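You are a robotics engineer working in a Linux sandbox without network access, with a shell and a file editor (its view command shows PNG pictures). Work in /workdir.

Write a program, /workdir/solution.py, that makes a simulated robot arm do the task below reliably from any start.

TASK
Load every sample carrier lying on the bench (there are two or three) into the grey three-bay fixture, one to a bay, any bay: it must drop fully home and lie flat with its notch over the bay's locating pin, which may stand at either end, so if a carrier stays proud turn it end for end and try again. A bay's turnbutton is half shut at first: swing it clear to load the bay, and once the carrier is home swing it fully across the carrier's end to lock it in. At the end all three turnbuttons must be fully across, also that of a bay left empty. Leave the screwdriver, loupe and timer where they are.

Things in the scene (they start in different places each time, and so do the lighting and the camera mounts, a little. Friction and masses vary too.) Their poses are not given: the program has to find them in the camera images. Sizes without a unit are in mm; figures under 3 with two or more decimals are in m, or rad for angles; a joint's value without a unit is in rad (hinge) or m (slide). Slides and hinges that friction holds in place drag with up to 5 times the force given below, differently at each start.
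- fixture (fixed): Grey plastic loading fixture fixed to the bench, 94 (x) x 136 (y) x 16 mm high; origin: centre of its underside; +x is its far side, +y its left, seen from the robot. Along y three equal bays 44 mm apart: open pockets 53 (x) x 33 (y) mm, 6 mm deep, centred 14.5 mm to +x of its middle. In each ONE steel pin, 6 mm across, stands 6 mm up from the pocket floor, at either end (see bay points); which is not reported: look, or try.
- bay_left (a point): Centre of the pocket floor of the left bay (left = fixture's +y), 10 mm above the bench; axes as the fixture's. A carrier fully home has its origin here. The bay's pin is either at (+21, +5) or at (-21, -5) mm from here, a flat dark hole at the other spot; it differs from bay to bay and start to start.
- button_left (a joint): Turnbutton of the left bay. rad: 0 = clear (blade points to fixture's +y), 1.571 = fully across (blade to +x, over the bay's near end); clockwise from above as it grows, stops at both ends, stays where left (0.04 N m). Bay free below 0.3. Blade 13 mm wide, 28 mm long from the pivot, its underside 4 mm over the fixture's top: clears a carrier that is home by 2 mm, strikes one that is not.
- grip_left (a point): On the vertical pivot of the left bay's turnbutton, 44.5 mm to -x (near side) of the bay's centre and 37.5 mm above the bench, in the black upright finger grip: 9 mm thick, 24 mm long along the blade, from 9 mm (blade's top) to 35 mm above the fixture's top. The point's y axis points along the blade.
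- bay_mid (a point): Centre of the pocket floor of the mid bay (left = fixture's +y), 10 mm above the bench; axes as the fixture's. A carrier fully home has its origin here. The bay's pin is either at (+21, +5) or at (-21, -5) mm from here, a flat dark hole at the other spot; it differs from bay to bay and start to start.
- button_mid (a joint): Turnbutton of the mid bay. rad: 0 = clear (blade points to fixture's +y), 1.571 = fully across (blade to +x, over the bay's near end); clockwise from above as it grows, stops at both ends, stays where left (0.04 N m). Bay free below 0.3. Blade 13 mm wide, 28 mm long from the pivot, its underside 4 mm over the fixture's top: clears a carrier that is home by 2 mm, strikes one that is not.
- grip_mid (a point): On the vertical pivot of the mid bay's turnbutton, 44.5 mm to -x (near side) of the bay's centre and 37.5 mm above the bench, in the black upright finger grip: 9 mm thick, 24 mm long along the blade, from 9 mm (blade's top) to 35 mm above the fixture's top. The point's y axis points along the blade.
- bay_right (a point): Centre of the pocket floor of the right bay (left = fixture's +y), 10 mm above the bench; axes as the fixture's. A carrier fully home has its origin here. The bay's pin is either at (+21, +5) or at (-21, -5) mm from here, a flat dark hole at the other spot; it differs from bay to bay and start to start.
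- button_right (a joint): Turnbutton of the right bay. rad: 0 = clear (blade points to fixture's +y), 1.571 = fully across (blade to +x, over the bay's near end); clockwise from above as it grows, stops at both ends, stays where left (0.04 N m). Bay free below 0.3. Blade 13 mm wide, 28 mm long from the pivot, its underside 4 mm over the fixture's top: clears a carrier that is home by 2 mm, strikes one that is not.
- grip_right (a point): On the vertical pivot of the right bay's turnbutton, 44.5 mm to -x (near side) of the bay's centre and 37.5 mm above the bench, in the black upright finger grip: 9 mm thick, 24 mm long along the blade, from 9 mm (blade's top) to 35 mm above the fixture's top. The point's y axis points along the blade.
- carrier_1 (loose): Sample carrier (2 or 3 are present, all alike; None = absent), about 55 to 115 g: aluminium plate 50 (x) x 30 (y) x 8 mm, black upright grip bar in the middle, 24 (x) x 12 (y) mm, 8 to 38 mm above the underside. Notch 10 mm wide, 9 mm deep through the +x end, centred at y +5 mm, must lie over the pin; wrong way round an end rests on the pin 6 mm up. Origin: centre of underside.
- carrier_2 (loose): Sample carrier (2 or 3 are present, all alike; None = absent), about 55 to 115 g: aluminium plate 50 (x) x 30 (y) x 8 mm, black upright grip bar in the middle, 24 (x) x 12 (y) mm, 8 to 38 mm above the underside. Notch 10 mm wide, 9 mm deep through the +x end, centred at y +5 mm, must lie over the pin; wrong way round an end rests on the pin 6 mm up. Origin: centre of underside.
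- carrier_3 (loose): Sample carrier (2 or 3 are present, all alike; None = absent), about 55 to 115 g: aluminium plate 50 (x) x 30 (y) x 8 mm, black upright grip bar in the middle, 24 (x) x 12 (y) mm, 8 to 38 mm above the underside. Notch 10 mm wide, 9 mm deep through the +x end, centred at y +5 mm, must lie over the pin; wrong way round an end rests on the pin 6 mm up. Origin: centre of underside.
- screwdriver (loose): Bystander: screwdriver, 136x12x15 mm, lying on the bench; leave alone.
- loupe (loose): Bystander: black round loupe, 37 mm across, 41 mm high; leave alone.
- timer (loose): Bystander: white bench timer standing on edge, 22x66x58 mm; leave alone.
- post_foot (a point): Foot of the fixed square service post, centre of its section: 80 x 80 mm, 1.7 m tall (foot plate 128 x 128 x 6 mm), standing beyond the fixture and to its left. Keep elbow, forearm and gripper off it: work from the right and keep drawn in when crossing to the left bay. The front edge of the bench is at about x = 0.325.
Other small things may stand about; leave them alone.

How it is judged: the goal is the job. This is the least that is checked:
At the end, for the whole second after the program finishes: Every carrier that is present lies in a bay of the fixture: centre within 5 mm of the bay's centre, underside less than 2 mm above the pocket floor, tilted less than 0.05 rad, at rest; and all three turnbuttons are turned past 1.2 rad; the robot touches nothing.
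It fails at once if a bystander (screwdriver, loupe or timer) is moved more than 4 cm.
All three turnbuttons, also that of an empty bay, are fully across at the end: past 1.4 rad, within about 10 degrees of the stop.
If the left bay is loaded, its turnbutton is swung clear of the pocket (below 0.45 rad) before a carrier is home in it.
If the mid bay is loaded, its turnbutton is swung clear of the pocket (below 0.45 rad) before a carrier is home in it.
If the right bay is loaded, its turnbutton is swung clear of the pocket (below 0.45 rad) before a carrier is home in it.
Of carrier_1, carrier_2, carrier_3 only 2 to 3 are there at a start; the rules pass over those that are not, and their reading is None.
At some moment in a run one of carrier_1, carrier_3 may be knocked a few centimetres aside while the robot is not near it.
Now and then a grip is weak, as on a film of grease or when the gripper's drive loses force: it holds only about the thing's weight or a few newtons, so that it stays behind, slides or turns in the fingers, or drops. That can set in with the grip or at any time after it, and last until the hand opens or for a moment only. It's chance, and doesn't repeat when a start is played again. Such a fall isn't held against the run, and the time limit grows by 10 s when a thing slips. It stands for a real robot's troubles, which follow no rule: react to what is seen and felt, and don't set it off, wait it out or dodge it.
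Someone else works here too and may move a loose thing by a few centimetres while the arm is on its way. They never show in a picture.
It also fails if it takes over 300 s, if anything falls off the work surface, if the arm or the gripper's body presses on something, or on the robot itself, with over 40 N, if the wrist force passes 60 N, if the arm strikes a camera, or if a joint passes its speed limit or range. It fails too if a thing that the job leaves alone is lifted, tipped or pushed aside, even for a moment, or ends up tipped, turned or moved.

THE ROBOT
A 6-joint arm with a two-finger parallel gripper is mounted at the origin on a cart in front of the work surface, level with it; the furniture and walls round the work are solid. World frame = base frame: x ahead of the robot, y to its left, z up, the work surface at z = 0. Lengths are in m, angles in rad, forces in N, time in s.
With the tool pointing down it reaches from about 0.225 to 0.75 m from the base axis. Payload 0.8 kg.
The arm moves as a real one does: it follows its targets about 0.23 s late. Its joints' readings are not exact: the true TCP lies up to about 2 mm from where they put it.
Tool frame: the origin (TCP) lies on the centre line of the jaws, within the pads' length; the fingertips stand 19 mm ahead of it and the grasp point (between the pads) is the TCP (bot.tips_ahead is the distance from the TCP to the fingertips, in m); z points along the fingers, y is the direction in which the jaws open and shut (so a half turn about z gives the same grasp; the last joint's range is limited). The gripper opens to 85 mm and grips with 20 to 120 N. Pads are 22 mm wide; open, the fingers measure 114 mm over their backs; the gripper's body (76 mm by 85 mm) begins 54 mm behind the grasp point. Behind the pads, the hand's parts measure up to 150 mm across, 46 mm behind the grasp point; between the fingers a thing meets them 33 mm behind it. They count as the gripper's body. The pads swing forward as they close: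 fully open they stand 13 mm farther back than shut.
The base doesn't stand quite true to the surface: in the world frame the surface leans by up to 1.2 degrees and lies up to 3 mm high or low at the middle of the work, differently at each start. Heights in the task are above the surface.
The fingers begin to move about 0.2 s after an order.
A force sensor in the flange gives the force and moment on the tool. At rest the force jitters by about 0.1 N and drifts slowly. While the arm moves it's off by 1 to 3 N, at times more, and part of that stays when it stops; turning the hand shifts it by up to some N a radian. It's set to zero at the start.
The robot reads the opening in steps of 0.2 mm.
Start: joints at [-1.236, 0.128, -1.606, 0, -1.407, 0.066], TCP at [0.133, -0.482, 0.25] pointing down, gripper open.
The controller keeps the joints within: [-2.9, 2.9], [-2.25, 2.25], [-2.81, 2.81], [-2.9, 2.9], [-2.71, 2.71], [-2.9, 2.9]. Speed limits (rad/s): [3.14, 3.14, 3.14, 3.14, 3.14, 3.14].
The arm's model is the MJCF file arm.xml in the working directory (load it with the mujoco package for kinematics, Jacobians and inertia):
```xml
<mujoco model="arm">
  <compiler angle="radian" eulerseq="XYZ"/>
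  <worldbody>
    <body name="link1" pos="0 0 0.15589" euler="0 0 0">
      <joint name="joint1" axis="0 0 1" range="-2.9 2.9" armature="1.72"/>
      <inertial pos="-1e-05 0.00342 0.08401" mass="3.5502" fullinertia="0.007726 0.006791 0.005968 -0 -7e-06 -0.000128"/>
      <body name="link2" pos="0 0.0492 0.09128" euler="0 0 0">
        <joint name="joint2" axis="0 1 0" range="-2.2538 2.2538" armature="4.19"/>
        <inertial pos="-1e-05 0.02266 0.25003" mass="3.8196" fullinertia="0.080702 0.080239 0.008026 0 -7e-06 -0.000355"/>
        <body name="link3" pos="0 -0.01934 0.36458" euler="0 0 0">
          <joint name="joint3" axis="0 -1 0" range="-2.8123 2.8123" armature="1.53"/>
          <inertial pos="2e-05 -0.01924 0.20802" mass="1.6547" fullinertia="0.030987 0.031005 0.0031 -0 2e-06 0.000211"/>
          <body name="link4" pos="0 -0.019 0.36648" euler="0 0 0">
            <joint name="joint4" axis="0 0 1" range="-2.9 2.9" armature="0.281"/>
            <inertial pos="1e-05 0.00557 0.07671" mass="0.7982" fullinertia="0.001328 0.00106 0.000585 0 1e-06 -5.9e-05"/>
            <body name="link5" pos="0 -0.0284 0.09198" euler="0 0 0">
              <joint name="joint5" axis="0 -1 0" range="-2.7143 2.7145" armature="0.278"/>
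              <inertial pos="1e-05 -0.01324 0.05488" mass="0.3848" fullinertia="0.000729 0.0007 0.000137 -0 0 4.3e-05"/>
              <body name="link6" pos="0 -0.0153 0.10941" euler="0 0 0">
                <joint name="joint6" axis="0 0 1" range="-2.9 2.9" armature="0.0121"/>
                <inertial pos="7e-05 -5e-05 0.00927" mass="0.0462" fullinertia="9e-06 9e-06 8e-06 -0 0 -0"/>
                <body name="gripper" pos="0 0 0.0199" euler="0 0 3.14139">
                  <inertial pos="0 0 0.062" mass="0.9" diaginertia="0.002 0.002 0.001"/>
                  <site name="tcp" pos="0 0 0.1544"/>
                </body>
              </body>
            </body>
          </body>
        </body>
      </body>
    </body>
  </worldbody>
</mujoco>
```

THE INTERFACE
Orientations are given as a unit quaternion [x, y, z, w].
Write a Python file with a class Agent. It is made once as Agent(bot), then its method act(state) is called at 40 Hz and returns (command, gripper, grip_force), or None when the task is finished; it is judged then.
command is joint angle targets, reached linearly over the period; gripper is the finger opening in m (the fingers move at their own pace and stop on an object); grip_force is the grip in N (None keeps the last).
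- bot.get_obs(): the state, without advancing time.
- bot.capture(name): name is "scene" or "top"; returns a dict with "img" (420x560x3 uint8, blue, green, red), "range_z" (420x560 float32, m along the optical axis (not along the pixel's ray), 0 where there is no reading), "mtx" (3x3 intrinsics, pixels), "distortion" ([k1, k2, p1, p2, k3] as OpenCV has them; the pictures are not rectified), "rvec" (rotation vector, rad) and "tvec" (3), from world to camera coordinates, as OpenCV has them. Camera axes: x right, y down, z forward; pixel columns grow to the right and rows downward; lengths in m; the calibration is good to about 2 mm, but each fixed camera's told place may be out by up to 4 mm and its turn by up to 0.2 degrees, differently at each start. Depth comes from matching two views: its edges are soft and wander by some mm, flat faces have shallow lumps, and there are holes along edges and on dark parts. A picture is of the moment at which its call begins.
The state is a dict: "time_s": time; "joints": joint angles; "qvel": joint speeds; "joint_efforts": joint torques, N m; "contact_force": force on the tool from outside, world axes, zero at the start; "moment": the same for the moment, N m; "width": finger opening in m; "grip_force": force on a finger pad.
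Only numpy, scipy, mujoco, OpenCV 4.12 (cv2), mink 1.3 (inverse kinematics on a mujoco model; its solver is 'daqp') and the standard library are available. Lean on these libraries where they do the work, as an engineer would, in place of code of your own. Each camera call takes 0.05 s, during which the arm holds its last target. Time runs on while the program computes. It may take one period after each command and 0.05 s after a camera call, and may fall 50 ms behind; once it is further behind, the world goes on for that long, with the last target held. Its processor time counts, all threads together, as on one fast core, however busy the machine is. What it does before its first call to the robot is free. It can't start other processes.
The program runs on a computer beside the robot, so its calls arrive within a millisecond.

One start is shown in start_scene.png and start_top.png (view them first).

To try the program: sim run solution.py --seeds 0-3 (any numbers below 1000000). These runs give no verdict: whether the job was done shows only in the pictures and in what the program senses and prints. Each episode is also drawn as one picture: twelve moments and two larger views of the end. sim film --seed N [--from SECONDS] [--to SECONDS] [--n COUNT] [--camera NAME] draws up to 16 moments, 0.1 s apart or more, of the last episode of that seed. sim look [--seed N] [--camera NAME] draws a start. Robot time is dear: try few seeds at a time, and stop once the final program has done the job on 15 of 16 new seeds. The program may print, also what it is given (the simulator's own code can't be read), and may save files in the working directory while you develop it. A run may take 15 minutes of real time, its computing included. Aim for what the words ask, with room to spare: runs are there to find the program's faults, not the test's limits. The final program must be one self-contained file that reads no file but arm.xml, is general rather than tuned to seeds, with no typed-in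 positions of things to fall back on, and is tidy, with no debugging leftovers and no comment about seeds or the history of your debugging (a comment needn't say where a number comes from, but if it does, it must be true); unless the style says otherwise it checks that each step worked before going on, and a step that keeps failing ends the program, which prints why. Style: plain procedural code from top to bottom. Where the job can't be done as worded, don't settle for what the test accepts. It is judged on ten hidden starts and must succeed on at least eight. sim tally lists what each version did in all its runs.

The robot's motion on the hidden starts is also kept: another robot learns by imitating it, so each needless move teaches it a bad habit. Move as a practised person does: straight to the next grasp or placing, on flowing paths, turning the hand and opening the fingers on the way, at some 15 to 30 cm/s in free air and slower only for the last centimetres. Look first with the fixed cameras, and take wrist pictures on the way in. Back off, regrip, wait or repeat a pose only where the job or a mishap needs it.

```bash
cd /workdir; ls -la; cat arm.xml | head -5; sim --help; nproc; python -V
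```

View /workdir/start_scene.png

View /workdir/start_top.png

```text
total 620
drwxr-xr-x  3 agent agent   4096 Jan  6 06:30 .
drwxr-xr-x 23 root  root    4096 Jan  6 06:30 ..
-rw-r--r--  1 agent agent   2066 Jan  1  1970 arm.xml
drwxr-xr-x  2 agent agent   4096 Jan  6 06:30 pics
-rw-r--r--  1 agent agent 349850 Jan  1  1970 start_scene.png
-rw-r--r--  1 agent agent 266219 Jan  1  1970 start_top.png
<mujoco model="arm">
  <compiler angle="radian" eulerseq="XYZ"/>
  <worldbody>
    <body name="link1" pos="0 0 0.15589" euler="0 0 0">
      <joint name="joint1" axis="0 0 1" range="-2.9 2.9" armature="1.72"/>
usage: sim [-h] {run,look,film,tally} ...

positional arguments:
  {run,look,film,tally}

options:
  -h, --help            show this help message and exit
4
Python 3.13.15
```

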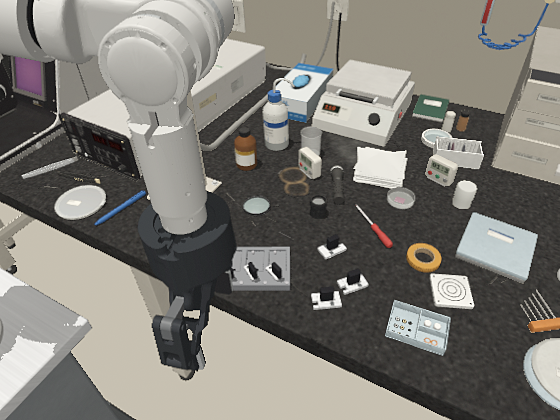

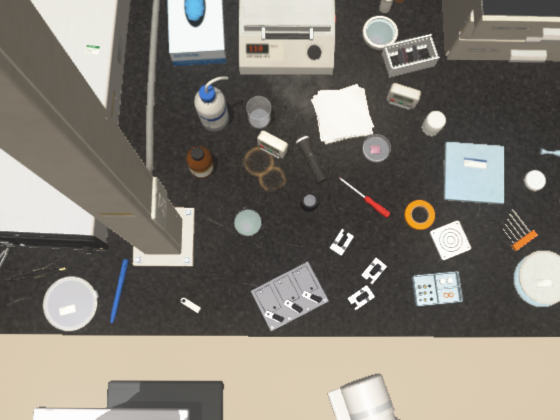

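```bash
cd /workdir; for c in run look film tally; do sim $c -h; done; ls pics
cat > grab.py <<'E'
import numpy as np, pickle, time, os
class Agent:
    def __init__(s,bot):
        s.bot=bot
        print([a for a in dir(bot) if not a.startswith('_')], bot.tips_ahead)
        d={'obs':bot.get_obs()}
        d['top']=[bot.capture('top') for i in range(4)]
        d['scene']=[bot.capture('scene') for i in range(2)]
        print(d['obs']); print({k:v for k,v in d['top'][0].items() if k not in('img','range_z')});print({k:v for k,v in d['scene'][0].items() if k not in('img','range_z')})
        os.makedirs('data',exist_ok=True)
        pickle.dump(d,open('data/g%d.pkl'%time.time_ns(),'wb'))
    def act(s,st): return None
E
sim run grab.py --seeds 0-1; ls data pics
```

```text
usage: sim run [-h] [--seeds SEEDS] [--film] program

positional arguments:
  program

options:
  -h, --help     show this help message and exit
  --seeds SEEDS
  --film
usage: sim look [-h] [--seed SEED] [--camera CAMERA]

options:
  -h, --help       show this help message and exit
  --seed SEED
  --camera CAMERA
usage: sim film [-h] [--seed SEED] [--from START] [--to STOP] [--n N]
                [--camera CAMERA]

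options:
  -h, --help       show this help message and exit
  --seed SEED
  --from START
  --to STOP
  --n N
  --camera CAMERA
usage: sim tally [-h] [program]

positional arguments:
  program

options:
  -h, --help  show this help message and exit
seed 0: ran (1.6 s)
  peaks (forces smoothed over 0.04 s; joint_speed as a share of its limit): {'wrist_N': 0.02, 'joint_speed': 0.0}
  printed:
    ['IKError', 'capture', 'get_obs', 'tips_ahead'] 0.019
    {'time_s': 0.0, 'joints': array([-1.23629646e+00,  1.28229204e-01, -1.60731117e+00,  1.45292678e-04,
           -1.40699598e+00,  6.58968011e-02]), 'qvel': array([ 0.00136625, -0.00085663, -0.00248921, -0.00076566, -0.00156444,
            0.00044455]), 'joint_efforts': array([-2.35914108e-02, -1.73879120e+01,  1.27582441e+01, -5.94334950e-01,
            5.86463953e-05,  2.54091082e-02]), 'contact_force': array([0., 0., 0.]), 'moment': array([-2.74281192e-05, -3.85922400e-04,  2.33448473e-04]), 'grip_force': 0.0, 'width': 0.085466}
    {'mtx': array([[637.64233118,   0.        , 274.58795676],
           [  0.        , 637.64233118, 216.59732273],
           [  0.        ,   0.        ,   1.        ]]), 'distortion': array([-0.03477046,  0.        ,  0.        ,  0.        ,  0.        ]), 'rvec': array([ 2.11785721, -2.11117962,  0.19833413]), 'tvec': array([-0.31051741,  0.53343749,  1.27003301])}
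    {'mtx': array([[420.79973698,   0.        , 278.16942709],
           [  0.        , 420.79973698, 200.32813652],
           [  0.        ,   0.        ,   1.        ]]), 'distortion': array([-0.03175801,  0.        ,  0.        ,  0.        ,  0.        ]), 'rvec': array([ 2.04069207, -1.20248178,  0.48427436]), 'tvec': array([-0.54399762,  0.2378191 ,  0.72823915])}
seed 1: ran (1.6 s)
  peaks (forces smoothed over 0.04 s; joint_speed as a share of its limit): {'wrist_N': 0.03, 'joint_speed': 0.0}
  printed:
    ['IKError', 'capture', 'get_obs', 'tips_ahead'] 0.019
    {'time_s': 0.0, 'joints': array([-1.23631547e+00,  1.28230700e-01, -1.60731106e+00,  1.29133681e-04,
           -1.40699235e+00,  6.59006066e-02]), 'qvel': array([-0.00031969,  0.00017566, -0.00176455, -0.00011573,  0.00223806,
            0.00220954]), 'joint_efforts': array([  0.3087655 , -17.58834793,  12.76361517,  -0.54664542,
             0.05686584,   0.05908134]), 'contact_force': array([0., 0., 0.]), 'moment': array([0.00447306, 0.00298187, 0.0016855 ]), 'grip_force': 0.0, 'width': 0.085466}
    {'mtx': array([[637.64233118,   0.        , 274.58795676],
           [  0.        , 637.64233118, 216.59732273],
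           [  0.        ,   0.        ,   1.        ]]), 'distortion': array([-0.03477046,  0.        ,  0.        ,  0.        ,  0.        ]), 'rvec': array([ 2.12431111, -2.16406167,  0.17478919]), 'tvec': array([-0.31844257,  0.51103918,  1.27928716])}
    {'mtx': array([[420.79973698,   0.        , 278.16942709],
           [  0.        , 420.79973698, 200.32813652],
           [  0.        ,   0.        ,   1.        ]]), 'distortion': array([-0.03175801,  0.        ,  0.        ,  0.        ,  0.        ]), 'rvec': array([ 2.06598704, -1.18453099,  0.49822683]), 'tvec': array([-0.54483291,  0.25222788,  0.71144925])}
2 run
data:
g1799217077844563905.pkl
g1799217077920593359.pkl

pics:
```

```bash
cd /workdir; sim run grab.py --seeds 2-11 >/dev/null; ls data pics; sim look --seed 0; sim look --seed 0 --camera top; ls pics
cat > v1.py <<'E'
import pickle,glob,cv2,numpy as np
fs=sorted(glob.glob('data/g*.pkl'))
def proj(c,P):
    return cv2.projectPoints(P.reshape(-1,3),c['rvec'],c['tvec'],c['mtx'],c['distortion'])[0].reshape(P.shape[:-1]+(2,)).astype(np.float32)
def ortho(c,img,z,x0=0.30,x1=0.62,y0=-0.42,y1=0.08,r=0.001):
    X,Y=np.meshgrid(np.arange(x1,x0,-r),np.arange(y1,y0,-r),indexing='ij')
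    m=proj(c,np.dstack([X,Y,X*0+z]))
    return cv2.remap(img,m[...,0],m[...,1],cv2.INTER_CUBIC)
if __name__=='__main__':
  ims=[]
  for f in fs:
    d=pickle.load(open(f,'rb'));c=d['top'][0]
    R=cv2.Rodrigues(c['rvec'])[0];print(-R.T@c['tvec'], -cv2.Rodrigues(d['scene'][0]['rvec'])[0].T@d['scene'][0]['tvec'])
    ims.append(ortho(c,c['img'],0.01))
  cv2.imwrite('a.png',np.vstack([np.hstack(ims[i:i+3]) for i in range(0,12,3)]))
E
python v1.py
```

View /workdir/a.png

```text
data:
g1799217077844563905.pkl
g1799217077920593359.pkl
g1799217095601994216.pkl
g1799217095626560572.pkl
g1799217096738896580.pkl
g1799217096814581843.pkl
g1799217102761525374.pkl
g1799217103090181304.pkl
g1799217103970930637.pkl
g1799217104297462783.pkl
g1799217107913436851.pkl
g1799217108022768084.pkl

pics:
picture: /workdir/pics/look_1.png
picture: /workdir/pics/look_2.png
look_1.png
look_2.png
[ 0.30137945 -0.31584178  1.34482592] [-0.01576101 -0.65086768  0.66539064]
[ 0.27735547 -0.32085928  1.34687926] [-0.04178583 -0.67665374  0.6505515 ]
[ 0.2588472  -0.34284859  1.36609356] [-0.0483534  -0.68043668  0.6546489 ]
[ 0.2521522  -0.33225857  1.35556536] [-0.05019305 -0.66386697  0.65067419]
[ 0.25522101 -0.34177089  1.3671334 ] [-0.03582515 -0.65417182  0.64741746]
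[ 0.29667576 -0.3140835   1.34428563] [-0.0224081  -0.64625604  0.68658543]
[ 0.28291352 -0.34225888  1.37338871] [-0.01502175 -0.64557628  0.68622093]
[ 0.26843169 -0.3290435   1.33647421] [-0.06145505 -0.67485486  0.64012619]
[ 0.26940415 -0.31442269  1.36673156] [-0.03541366 -0.63360786  0.66213255]
[ 0.26308241 -0.30860073  1.3594697 ] [-0.05332861 -0.65000337  0.67738626]
[ 0.24632415 -0.31094616  1.33334671] [-0.05955265 -0.64178992  0.66888976]
[ 0.28584701 -0.33121733  1.37593914] [-0.04625095 -0.65501773  0.65782372]
```

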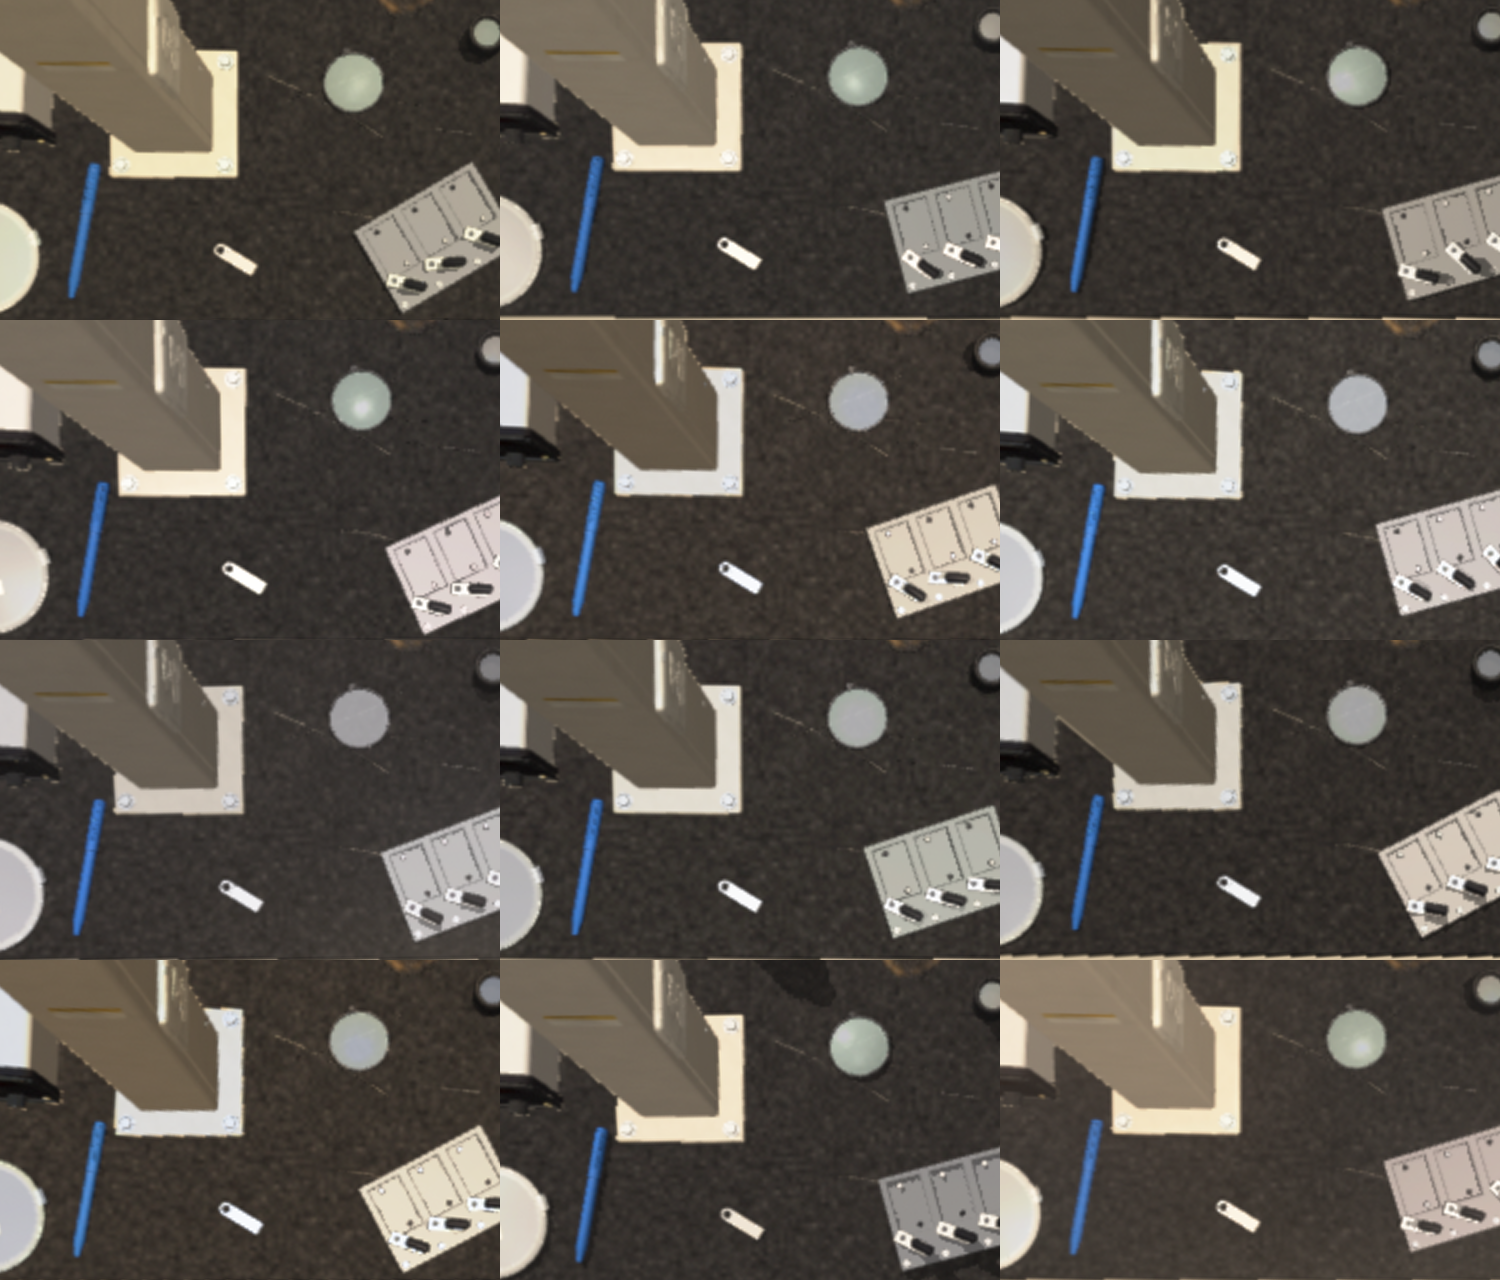

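```bash
cd /workdir; cat > v2.py <<'E'
from v1 import *
ims=[];ims2=[]
for f in fs:
    d=pickle.load(open(f,'rb'));c=d['top'][0]
    ims.append(ortho(c,c['img'],0.01,0.3,0.66,-0.70,-0.22))
    ims2.append(cv2.resize(d['scene'][0]['img'][170:360,170:440],None,fx=2,fy=2,interpolation=cv2.INTER_CUBIC))
cv2.imwrite('a.png',np.vstack([np.hstack(ims[i:i+3]) for i in range(0,12,3)]))
cv2.imwrite('b.png',np.vstack([np.hstack(ims2[i:i+3]) for i in range(0,12,3)]))
E
python v2.py
```

View /workdir/a.png

View /workdir/b.png

View /workdir/pics/look_1.png

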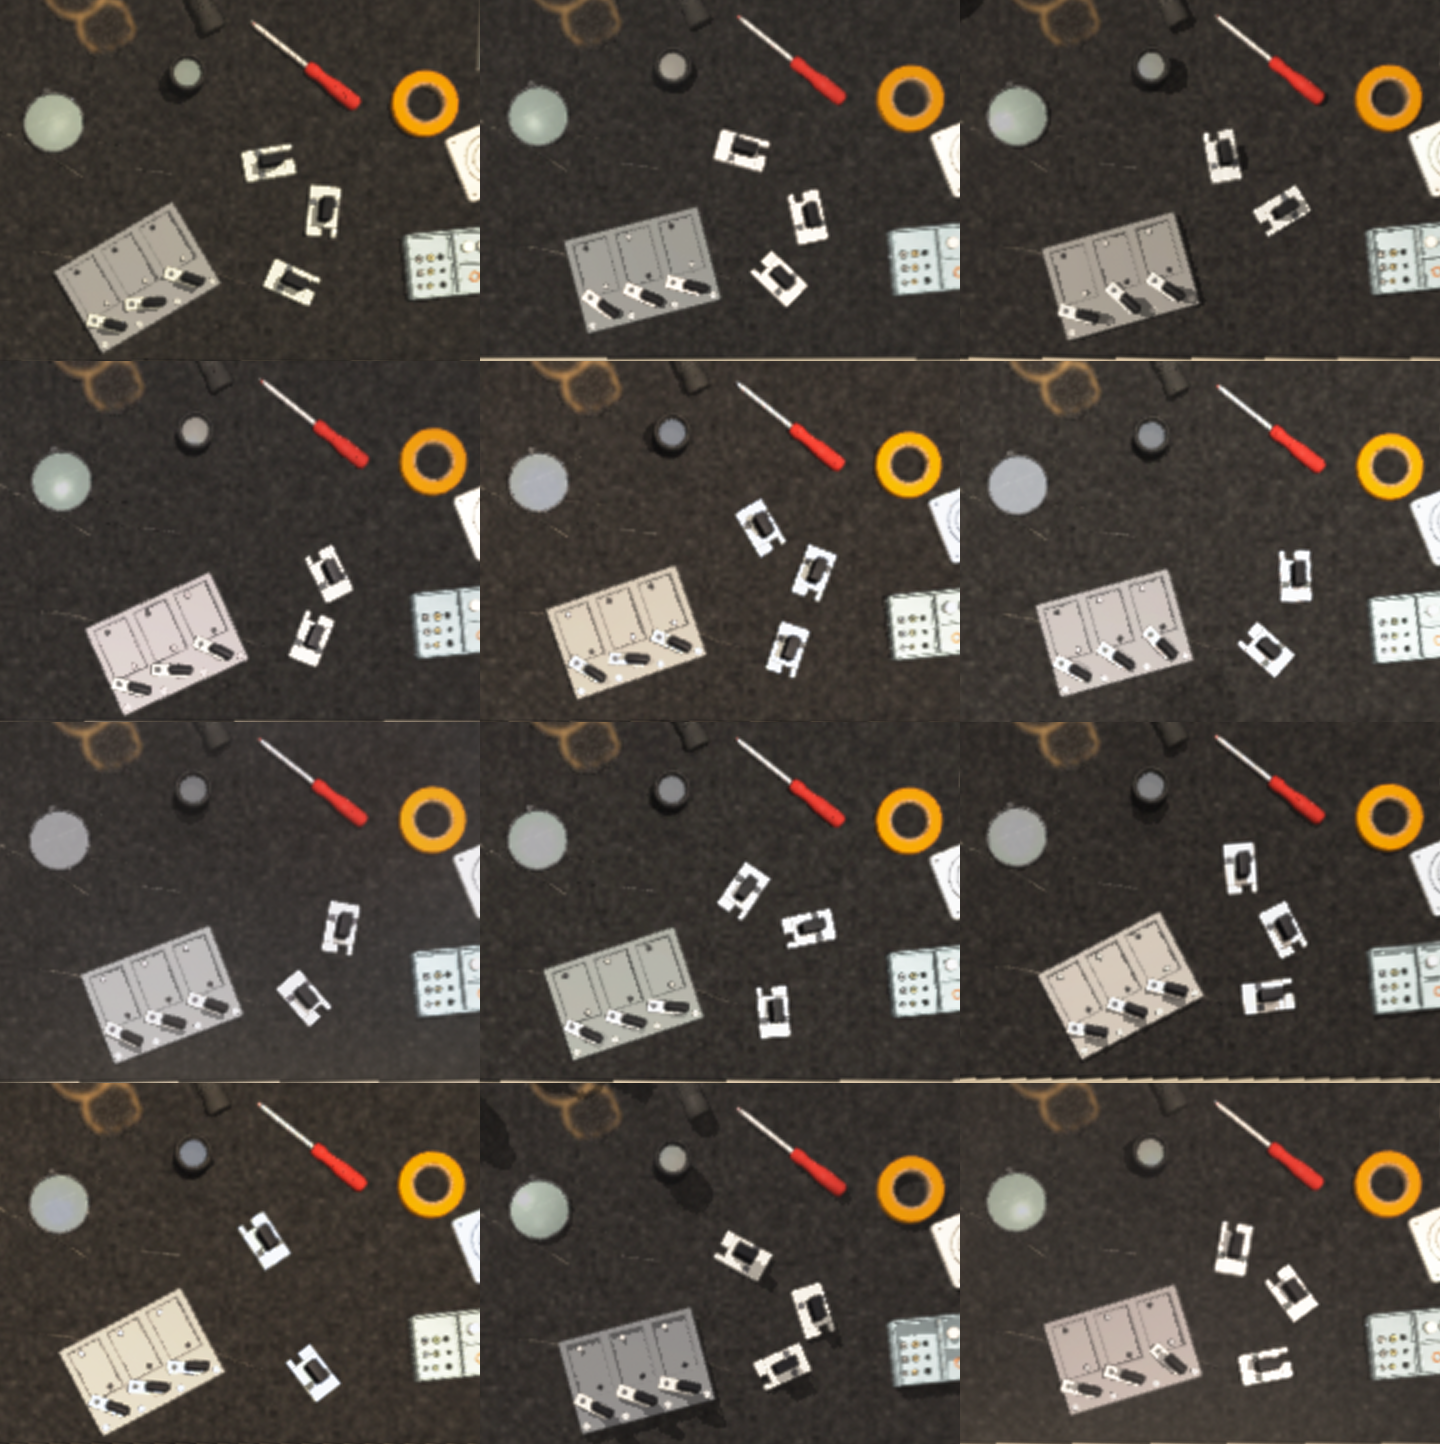

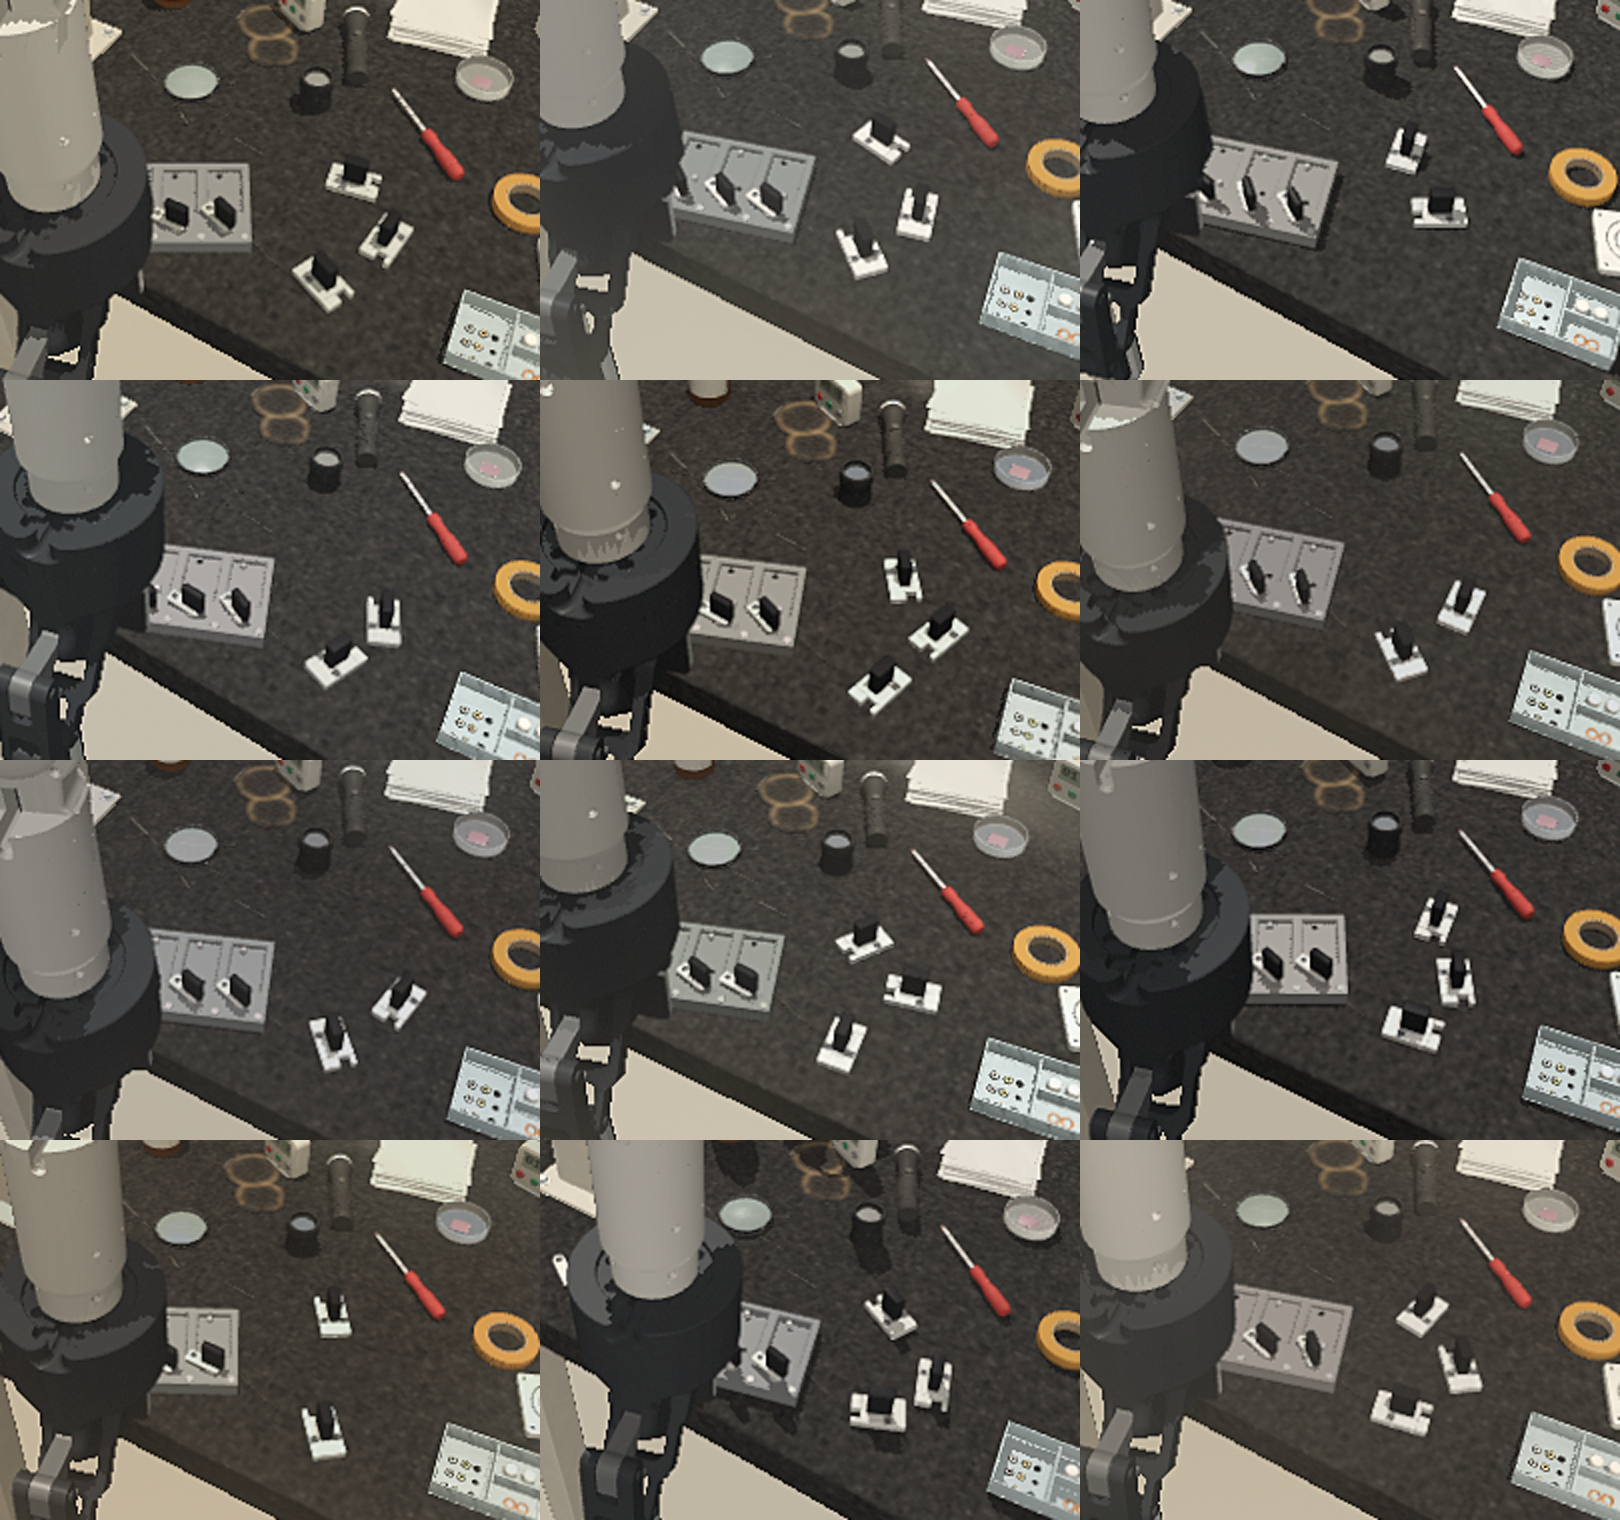

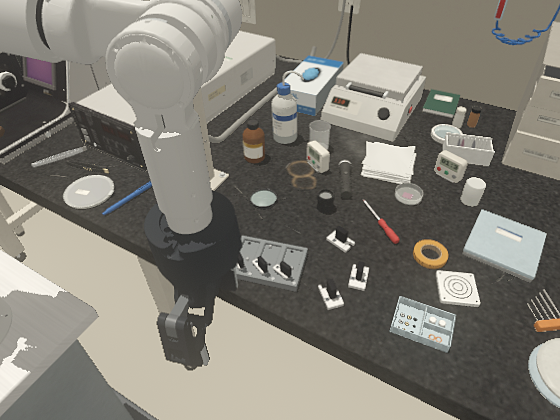

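```bash
cd /workdir; cat > v3.py <<'E'
from v1 import *
def cloud(c):
    h,w=c['range_z'].shape
    u,v=np.meshgrid(np.arange(w),np.arange(h))
    n=cv2.undistortPoints(np.dstack([u,v]).reshape(-1,1,2).astype(np.float64),c['mtx'],c['distortion']).reshape(h,w,2)
    z=c['range_z'];P=np.dstack([n*z[...,None],z]);R=cv2.Rodrigues(c['rvec'])[0]
    W=(P-c['tvec'])@R;W[z==0]=np.nan;return W
if __name__=='__main__':
  rows=[]
  for i in (0,4,10):
    d=pickle.load(open(fs[i],'rb'));c=d['top'][0]
    a=np.array([k['img'] for k in d['top']]).astype(float);print('noise',a.std(0).mean(), np.array([k['range_z'] for k in d['top']])[:,250:260,220:240].std(0).mean())
    o=ortho(c,a.mean(0).astype(np.uint8),0.01,0.31,0.53,-0.58,-0.26,0.0004)
    W=cloud(c);z=np.nan_to_num(W[...,2],nan=-1)
    zi=cv2.applyColorMap(np.clip((z+0.01)/0.055*255,0,255).astype(np.uint8),cv2.COLORMAP_TURBO);zi[z==-1]=0
    rows.append(np.hstack([o,ortho(c,zi,0.01,0.31,0.53,-0.58,-0.26,0.0004)]))
  cv2.imwrite('a.png',np.vstack(rows))
  rows=[]
  for i in (0,4,10):
    d=pickle.load(open(fs[i],'rb'));c=d['scene'][0]
    W=cloud(c);z=np.nan_to_num(W[...,2],nan=-1)
    zi=cv2.applyColorMap(np.clip((z+0.01)/0.055*255,0,255).astype(np.uint8),cv2.COLORMAP_TURBO);zi[z==-1]=0
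    rows.append(cv2.resize(np.hstack([c['img'][220:330,220:390],zi[220:330,220:390]]),None,fx=5,fy=5,interpolation=cv2.INTER_NEAREST))
  cv2.imwrite('b.png',np.vstack(rows))
E
python v3.py
```

View /workdir/a.png

View /workdir/b.png

```text
noise 0.29312513225264536 0.01702678
noise 0.2881187301707974 0.014677592
noise 0.29969397640007595 0.0082095675
```

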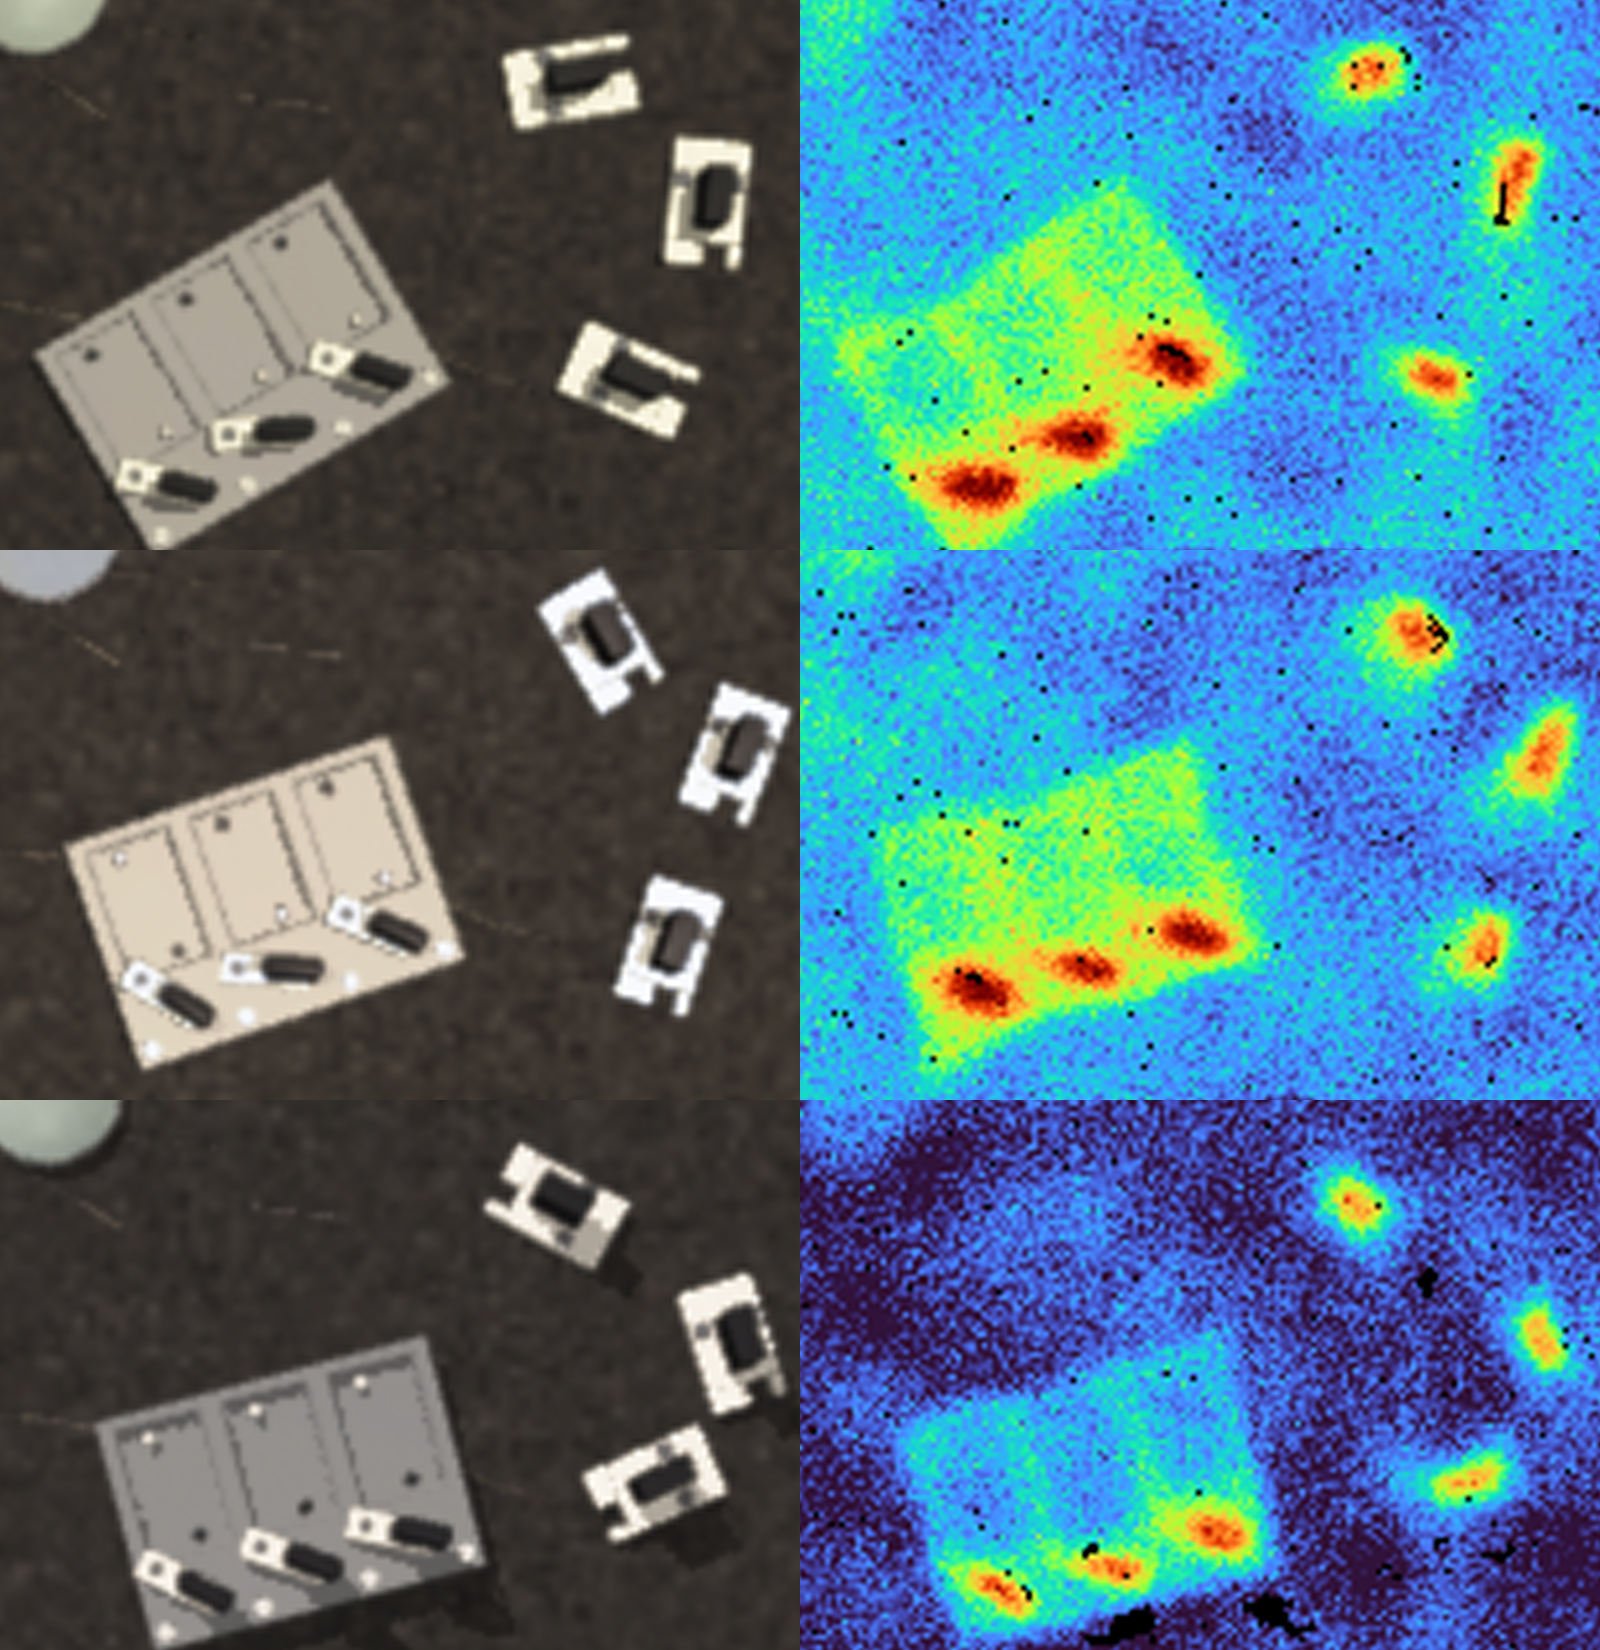

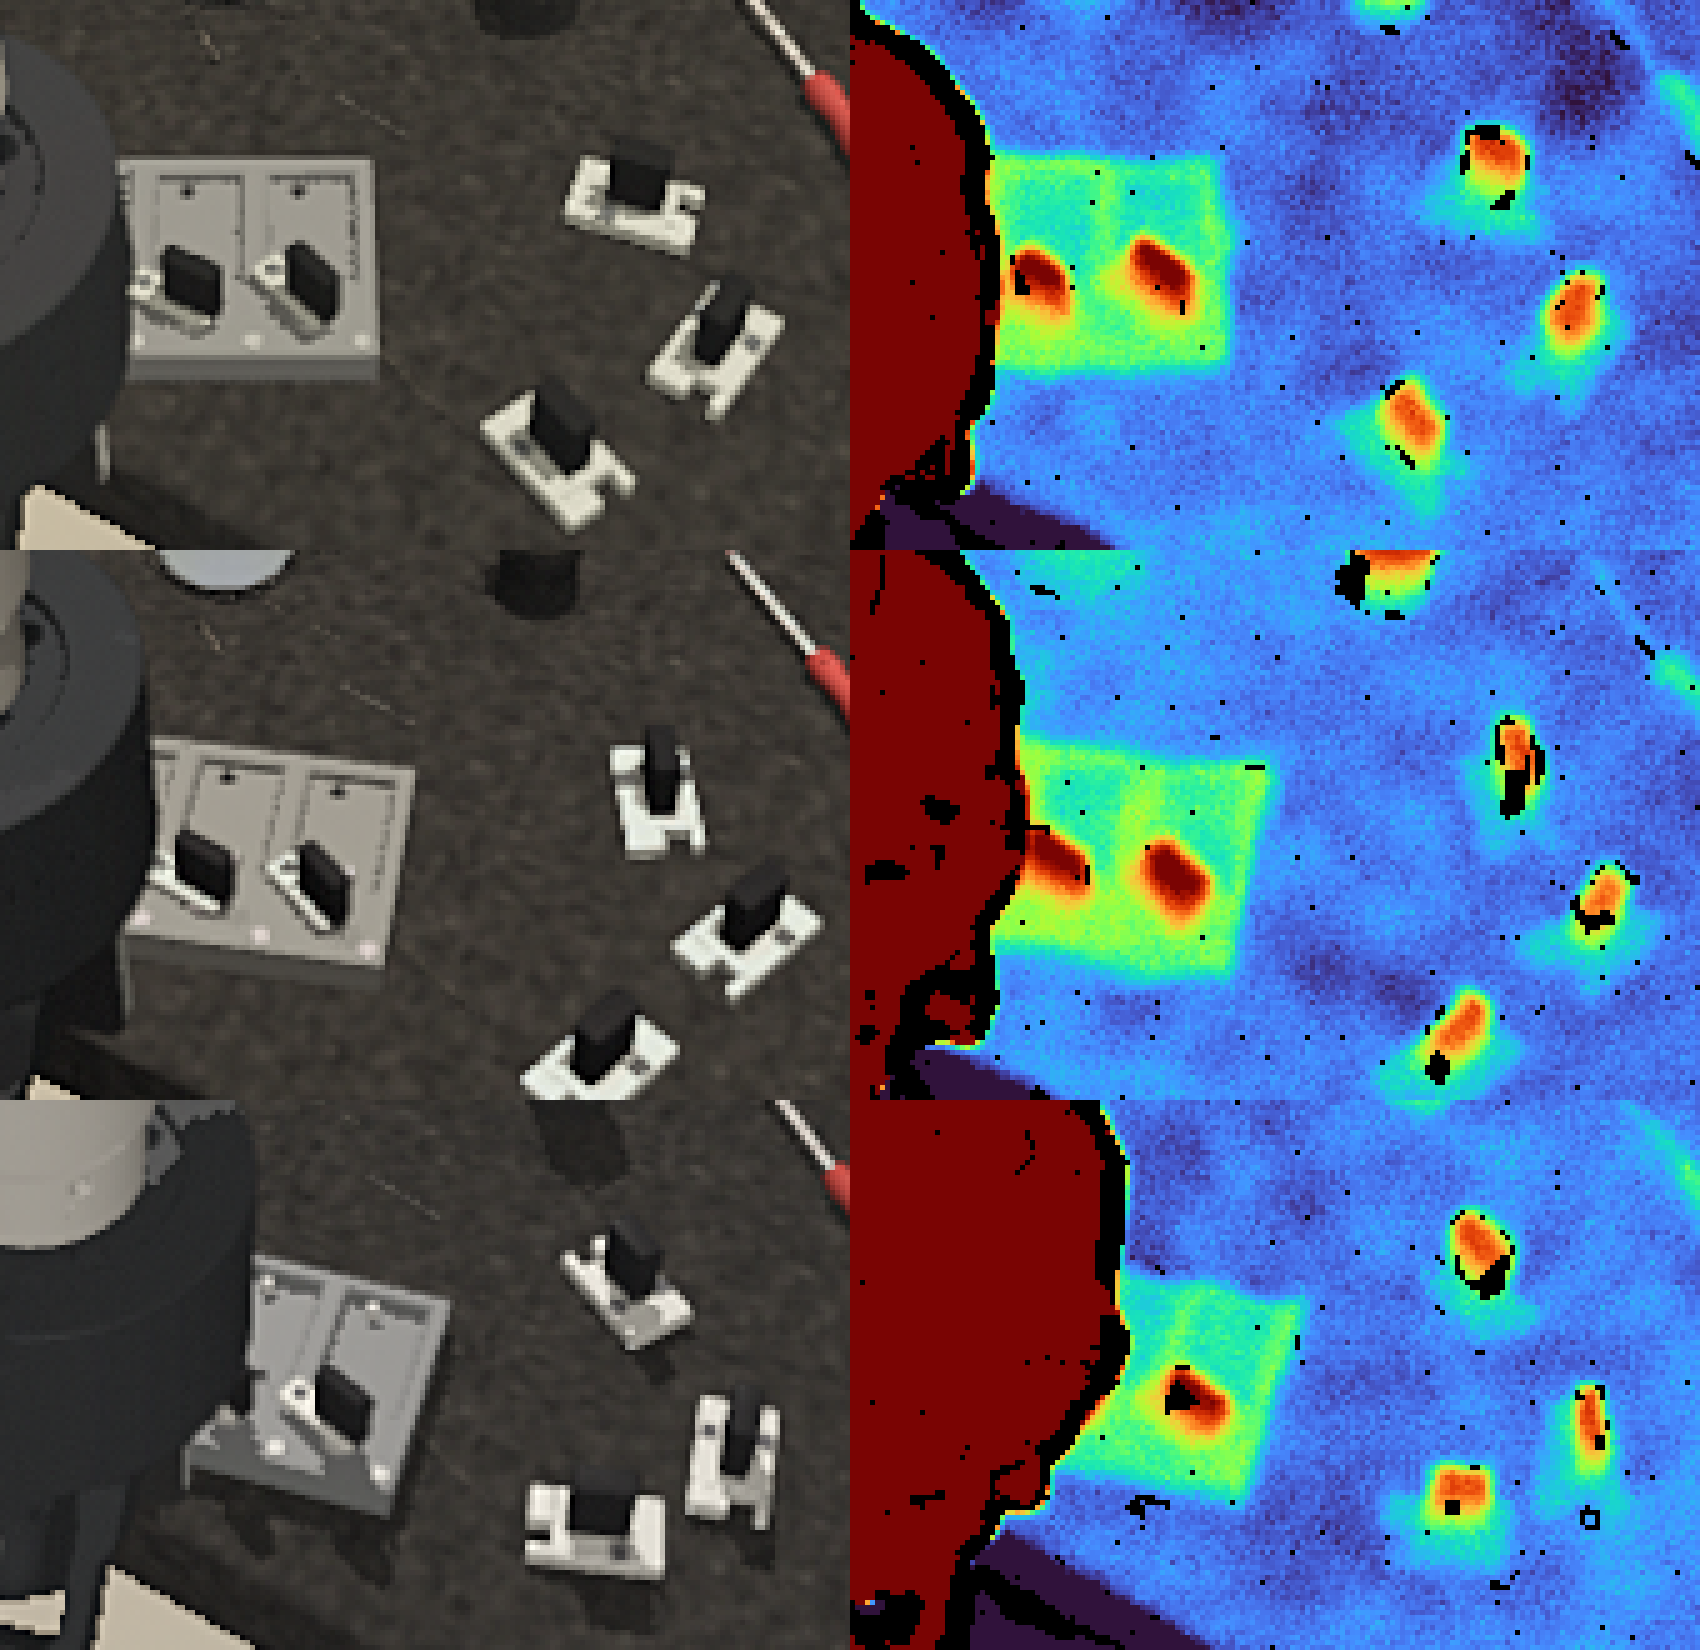

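```bash
cd /workdir; cat > per.py <<'E'
import time
from types import SimpleNamespace
import cv2
import numpy as np
from scipy.spatial.transform import Rotation

MM = 0.001
GREY, WALL, METAL, BLACK = range(4)
BAY_Y = (44 * MM, 0.0, -44 * MM)
BAY_X, PIVOT_X = 14.5 * MM, -30 * MM

CORNERS = np.array([[x, y, z] for x in (0, 1) for y in (0, 1) for z in (0, 1)])
FACES = np.array([[0, 1, 3, 2], [4, 6, 7, 5], [0, 4, 5, 1], [2, 3, 7, 6], [0, 2, 6, 4], [1, 5, 7, 3]])

def rot_z(a):
    c, s = np.cos(a), np.sin(a)
    return np.array([[c, -s, 0], [s, c, 0], [0, 0, 1]])

def boxes(*spans):
    s = np.array(spans, float).reshape(-1, 3, 2) * MM
    return s[:, None, :, 0] + CORNERS * (s[:, None, :, 1] - s[:, None, :, 0])

def placed(points, pose):
    turn = rot_z(pose[3])
    if len(pose) > 4:
        turn = turn @ cv2.Rodrigues(np.array([pose[4], pose[5], 0.0]))[0]
    return points @ turn.T + pose[:3]

PLATE = boxes((-25, 16, -15, 15, 0, 8), (16, 25, -15, 0, 0, 8), (16, 25, 10, 15, 0, 8))
BAR = boxes((-12, 12, -6, 6, 8, 38))
BLADE = boxes((-6.5, 6.5, -12, 28, 20, 25))
GRIP = boxes((-4.5, 4.5, -12, 12, 25, 51))
BASE = boxes((-47, 47, -68, 68, 0, 10))
RIMS = boxes((-47, -12, -68, 68, 10, 16), (41, 47, -68, 68, 10, 16), (-12, 41, -68, -60.5, 10, 16),
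             (-12, 41, -27.5, -16.5, 10, 16), (-12, 41, 16.5, 27.5, 10, 16), (-12, 41, 60.5, 68, 10, 16))

def carrier_parts(pose):
    return [(placed(PLATE, pose), METAL, WALL), (placed(BAR, pose), BLACK, BLACK)]

def bench_plane(shot):
    v, u = np.mgrid[0:420:4, 0:560:4].reshape(2, -1)
    z = shot["range_z"][v, u]
    rays = cv2.undistortPoints(np.c_[u, v].astype(float)[:, None], shot["mtx"], shot["distortion"])[:, 0]
    p = (np.c_[rays * z[:, None], z] - shot["tvec"]) @ cv2.Rodrigues(shot["rvec"])[0]
    p = p[(z > 0) & (np.hypot(p[:, 0], p[:, 1]) < 0.9)]
    a, plane = np.c_[p[:, :2], np.ones(len(p))], np.zeros(3)
    for band in (20, 12, 8, 6, 5, 5, 5):
        near = np.abs(p[:, 2] - a @ plane) < band * MM
        plane = np.linalg.lstsq(a[near], p[near, 2], rcond=None)[0]
    return plane
E
cat > t1.py <<'E'
from per import *
from v1 import fs,pickle
for f in fs:
    d=pickle.load(open(f,'rb'))
    for n in('top','scene'):
        p=bench_plane(d[n][0]);print(np.round(np.degrees(p[:2]),2),round(1000*p@[.42,-.42,1],1),end='   ')
    print()
E
python t1.py
```

```text
[-0.97  0.09] 2.1   [-0.87  0.09] -1.2   
[-0.06  0.66] 4.8   [-0.16  0.87] 5.6   
[0.12 0.87] -5.0   [0.29 1.02] -1.3   
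[1.07 0.22] -5.1   [1.29 0.22] -2.4   
[-0.12  0.9 ] 2.2   [-0.05  0.92] -0.1   
[-0.73 -0.18] 6.1   [-0.75 -0.21] 4.9   
[-0.75  0.16] 7.7   [-0.75  0.16] 8.1   
[0.72 0.96] 0.3   [0.53 1.01] -1.5   
[-0.83 -0.43] 2.2   [-0.68 -0.22] 0.7   
[-0.51 -0.07] 1.2   [-0.22 -0.13] 0.3   
[ 0.32 -0.36] -6.7   [ 0.35 -0.4 ] -1.9   
[-0.71  0.64] 5.1   [-0.69  0.51] 5.6
```

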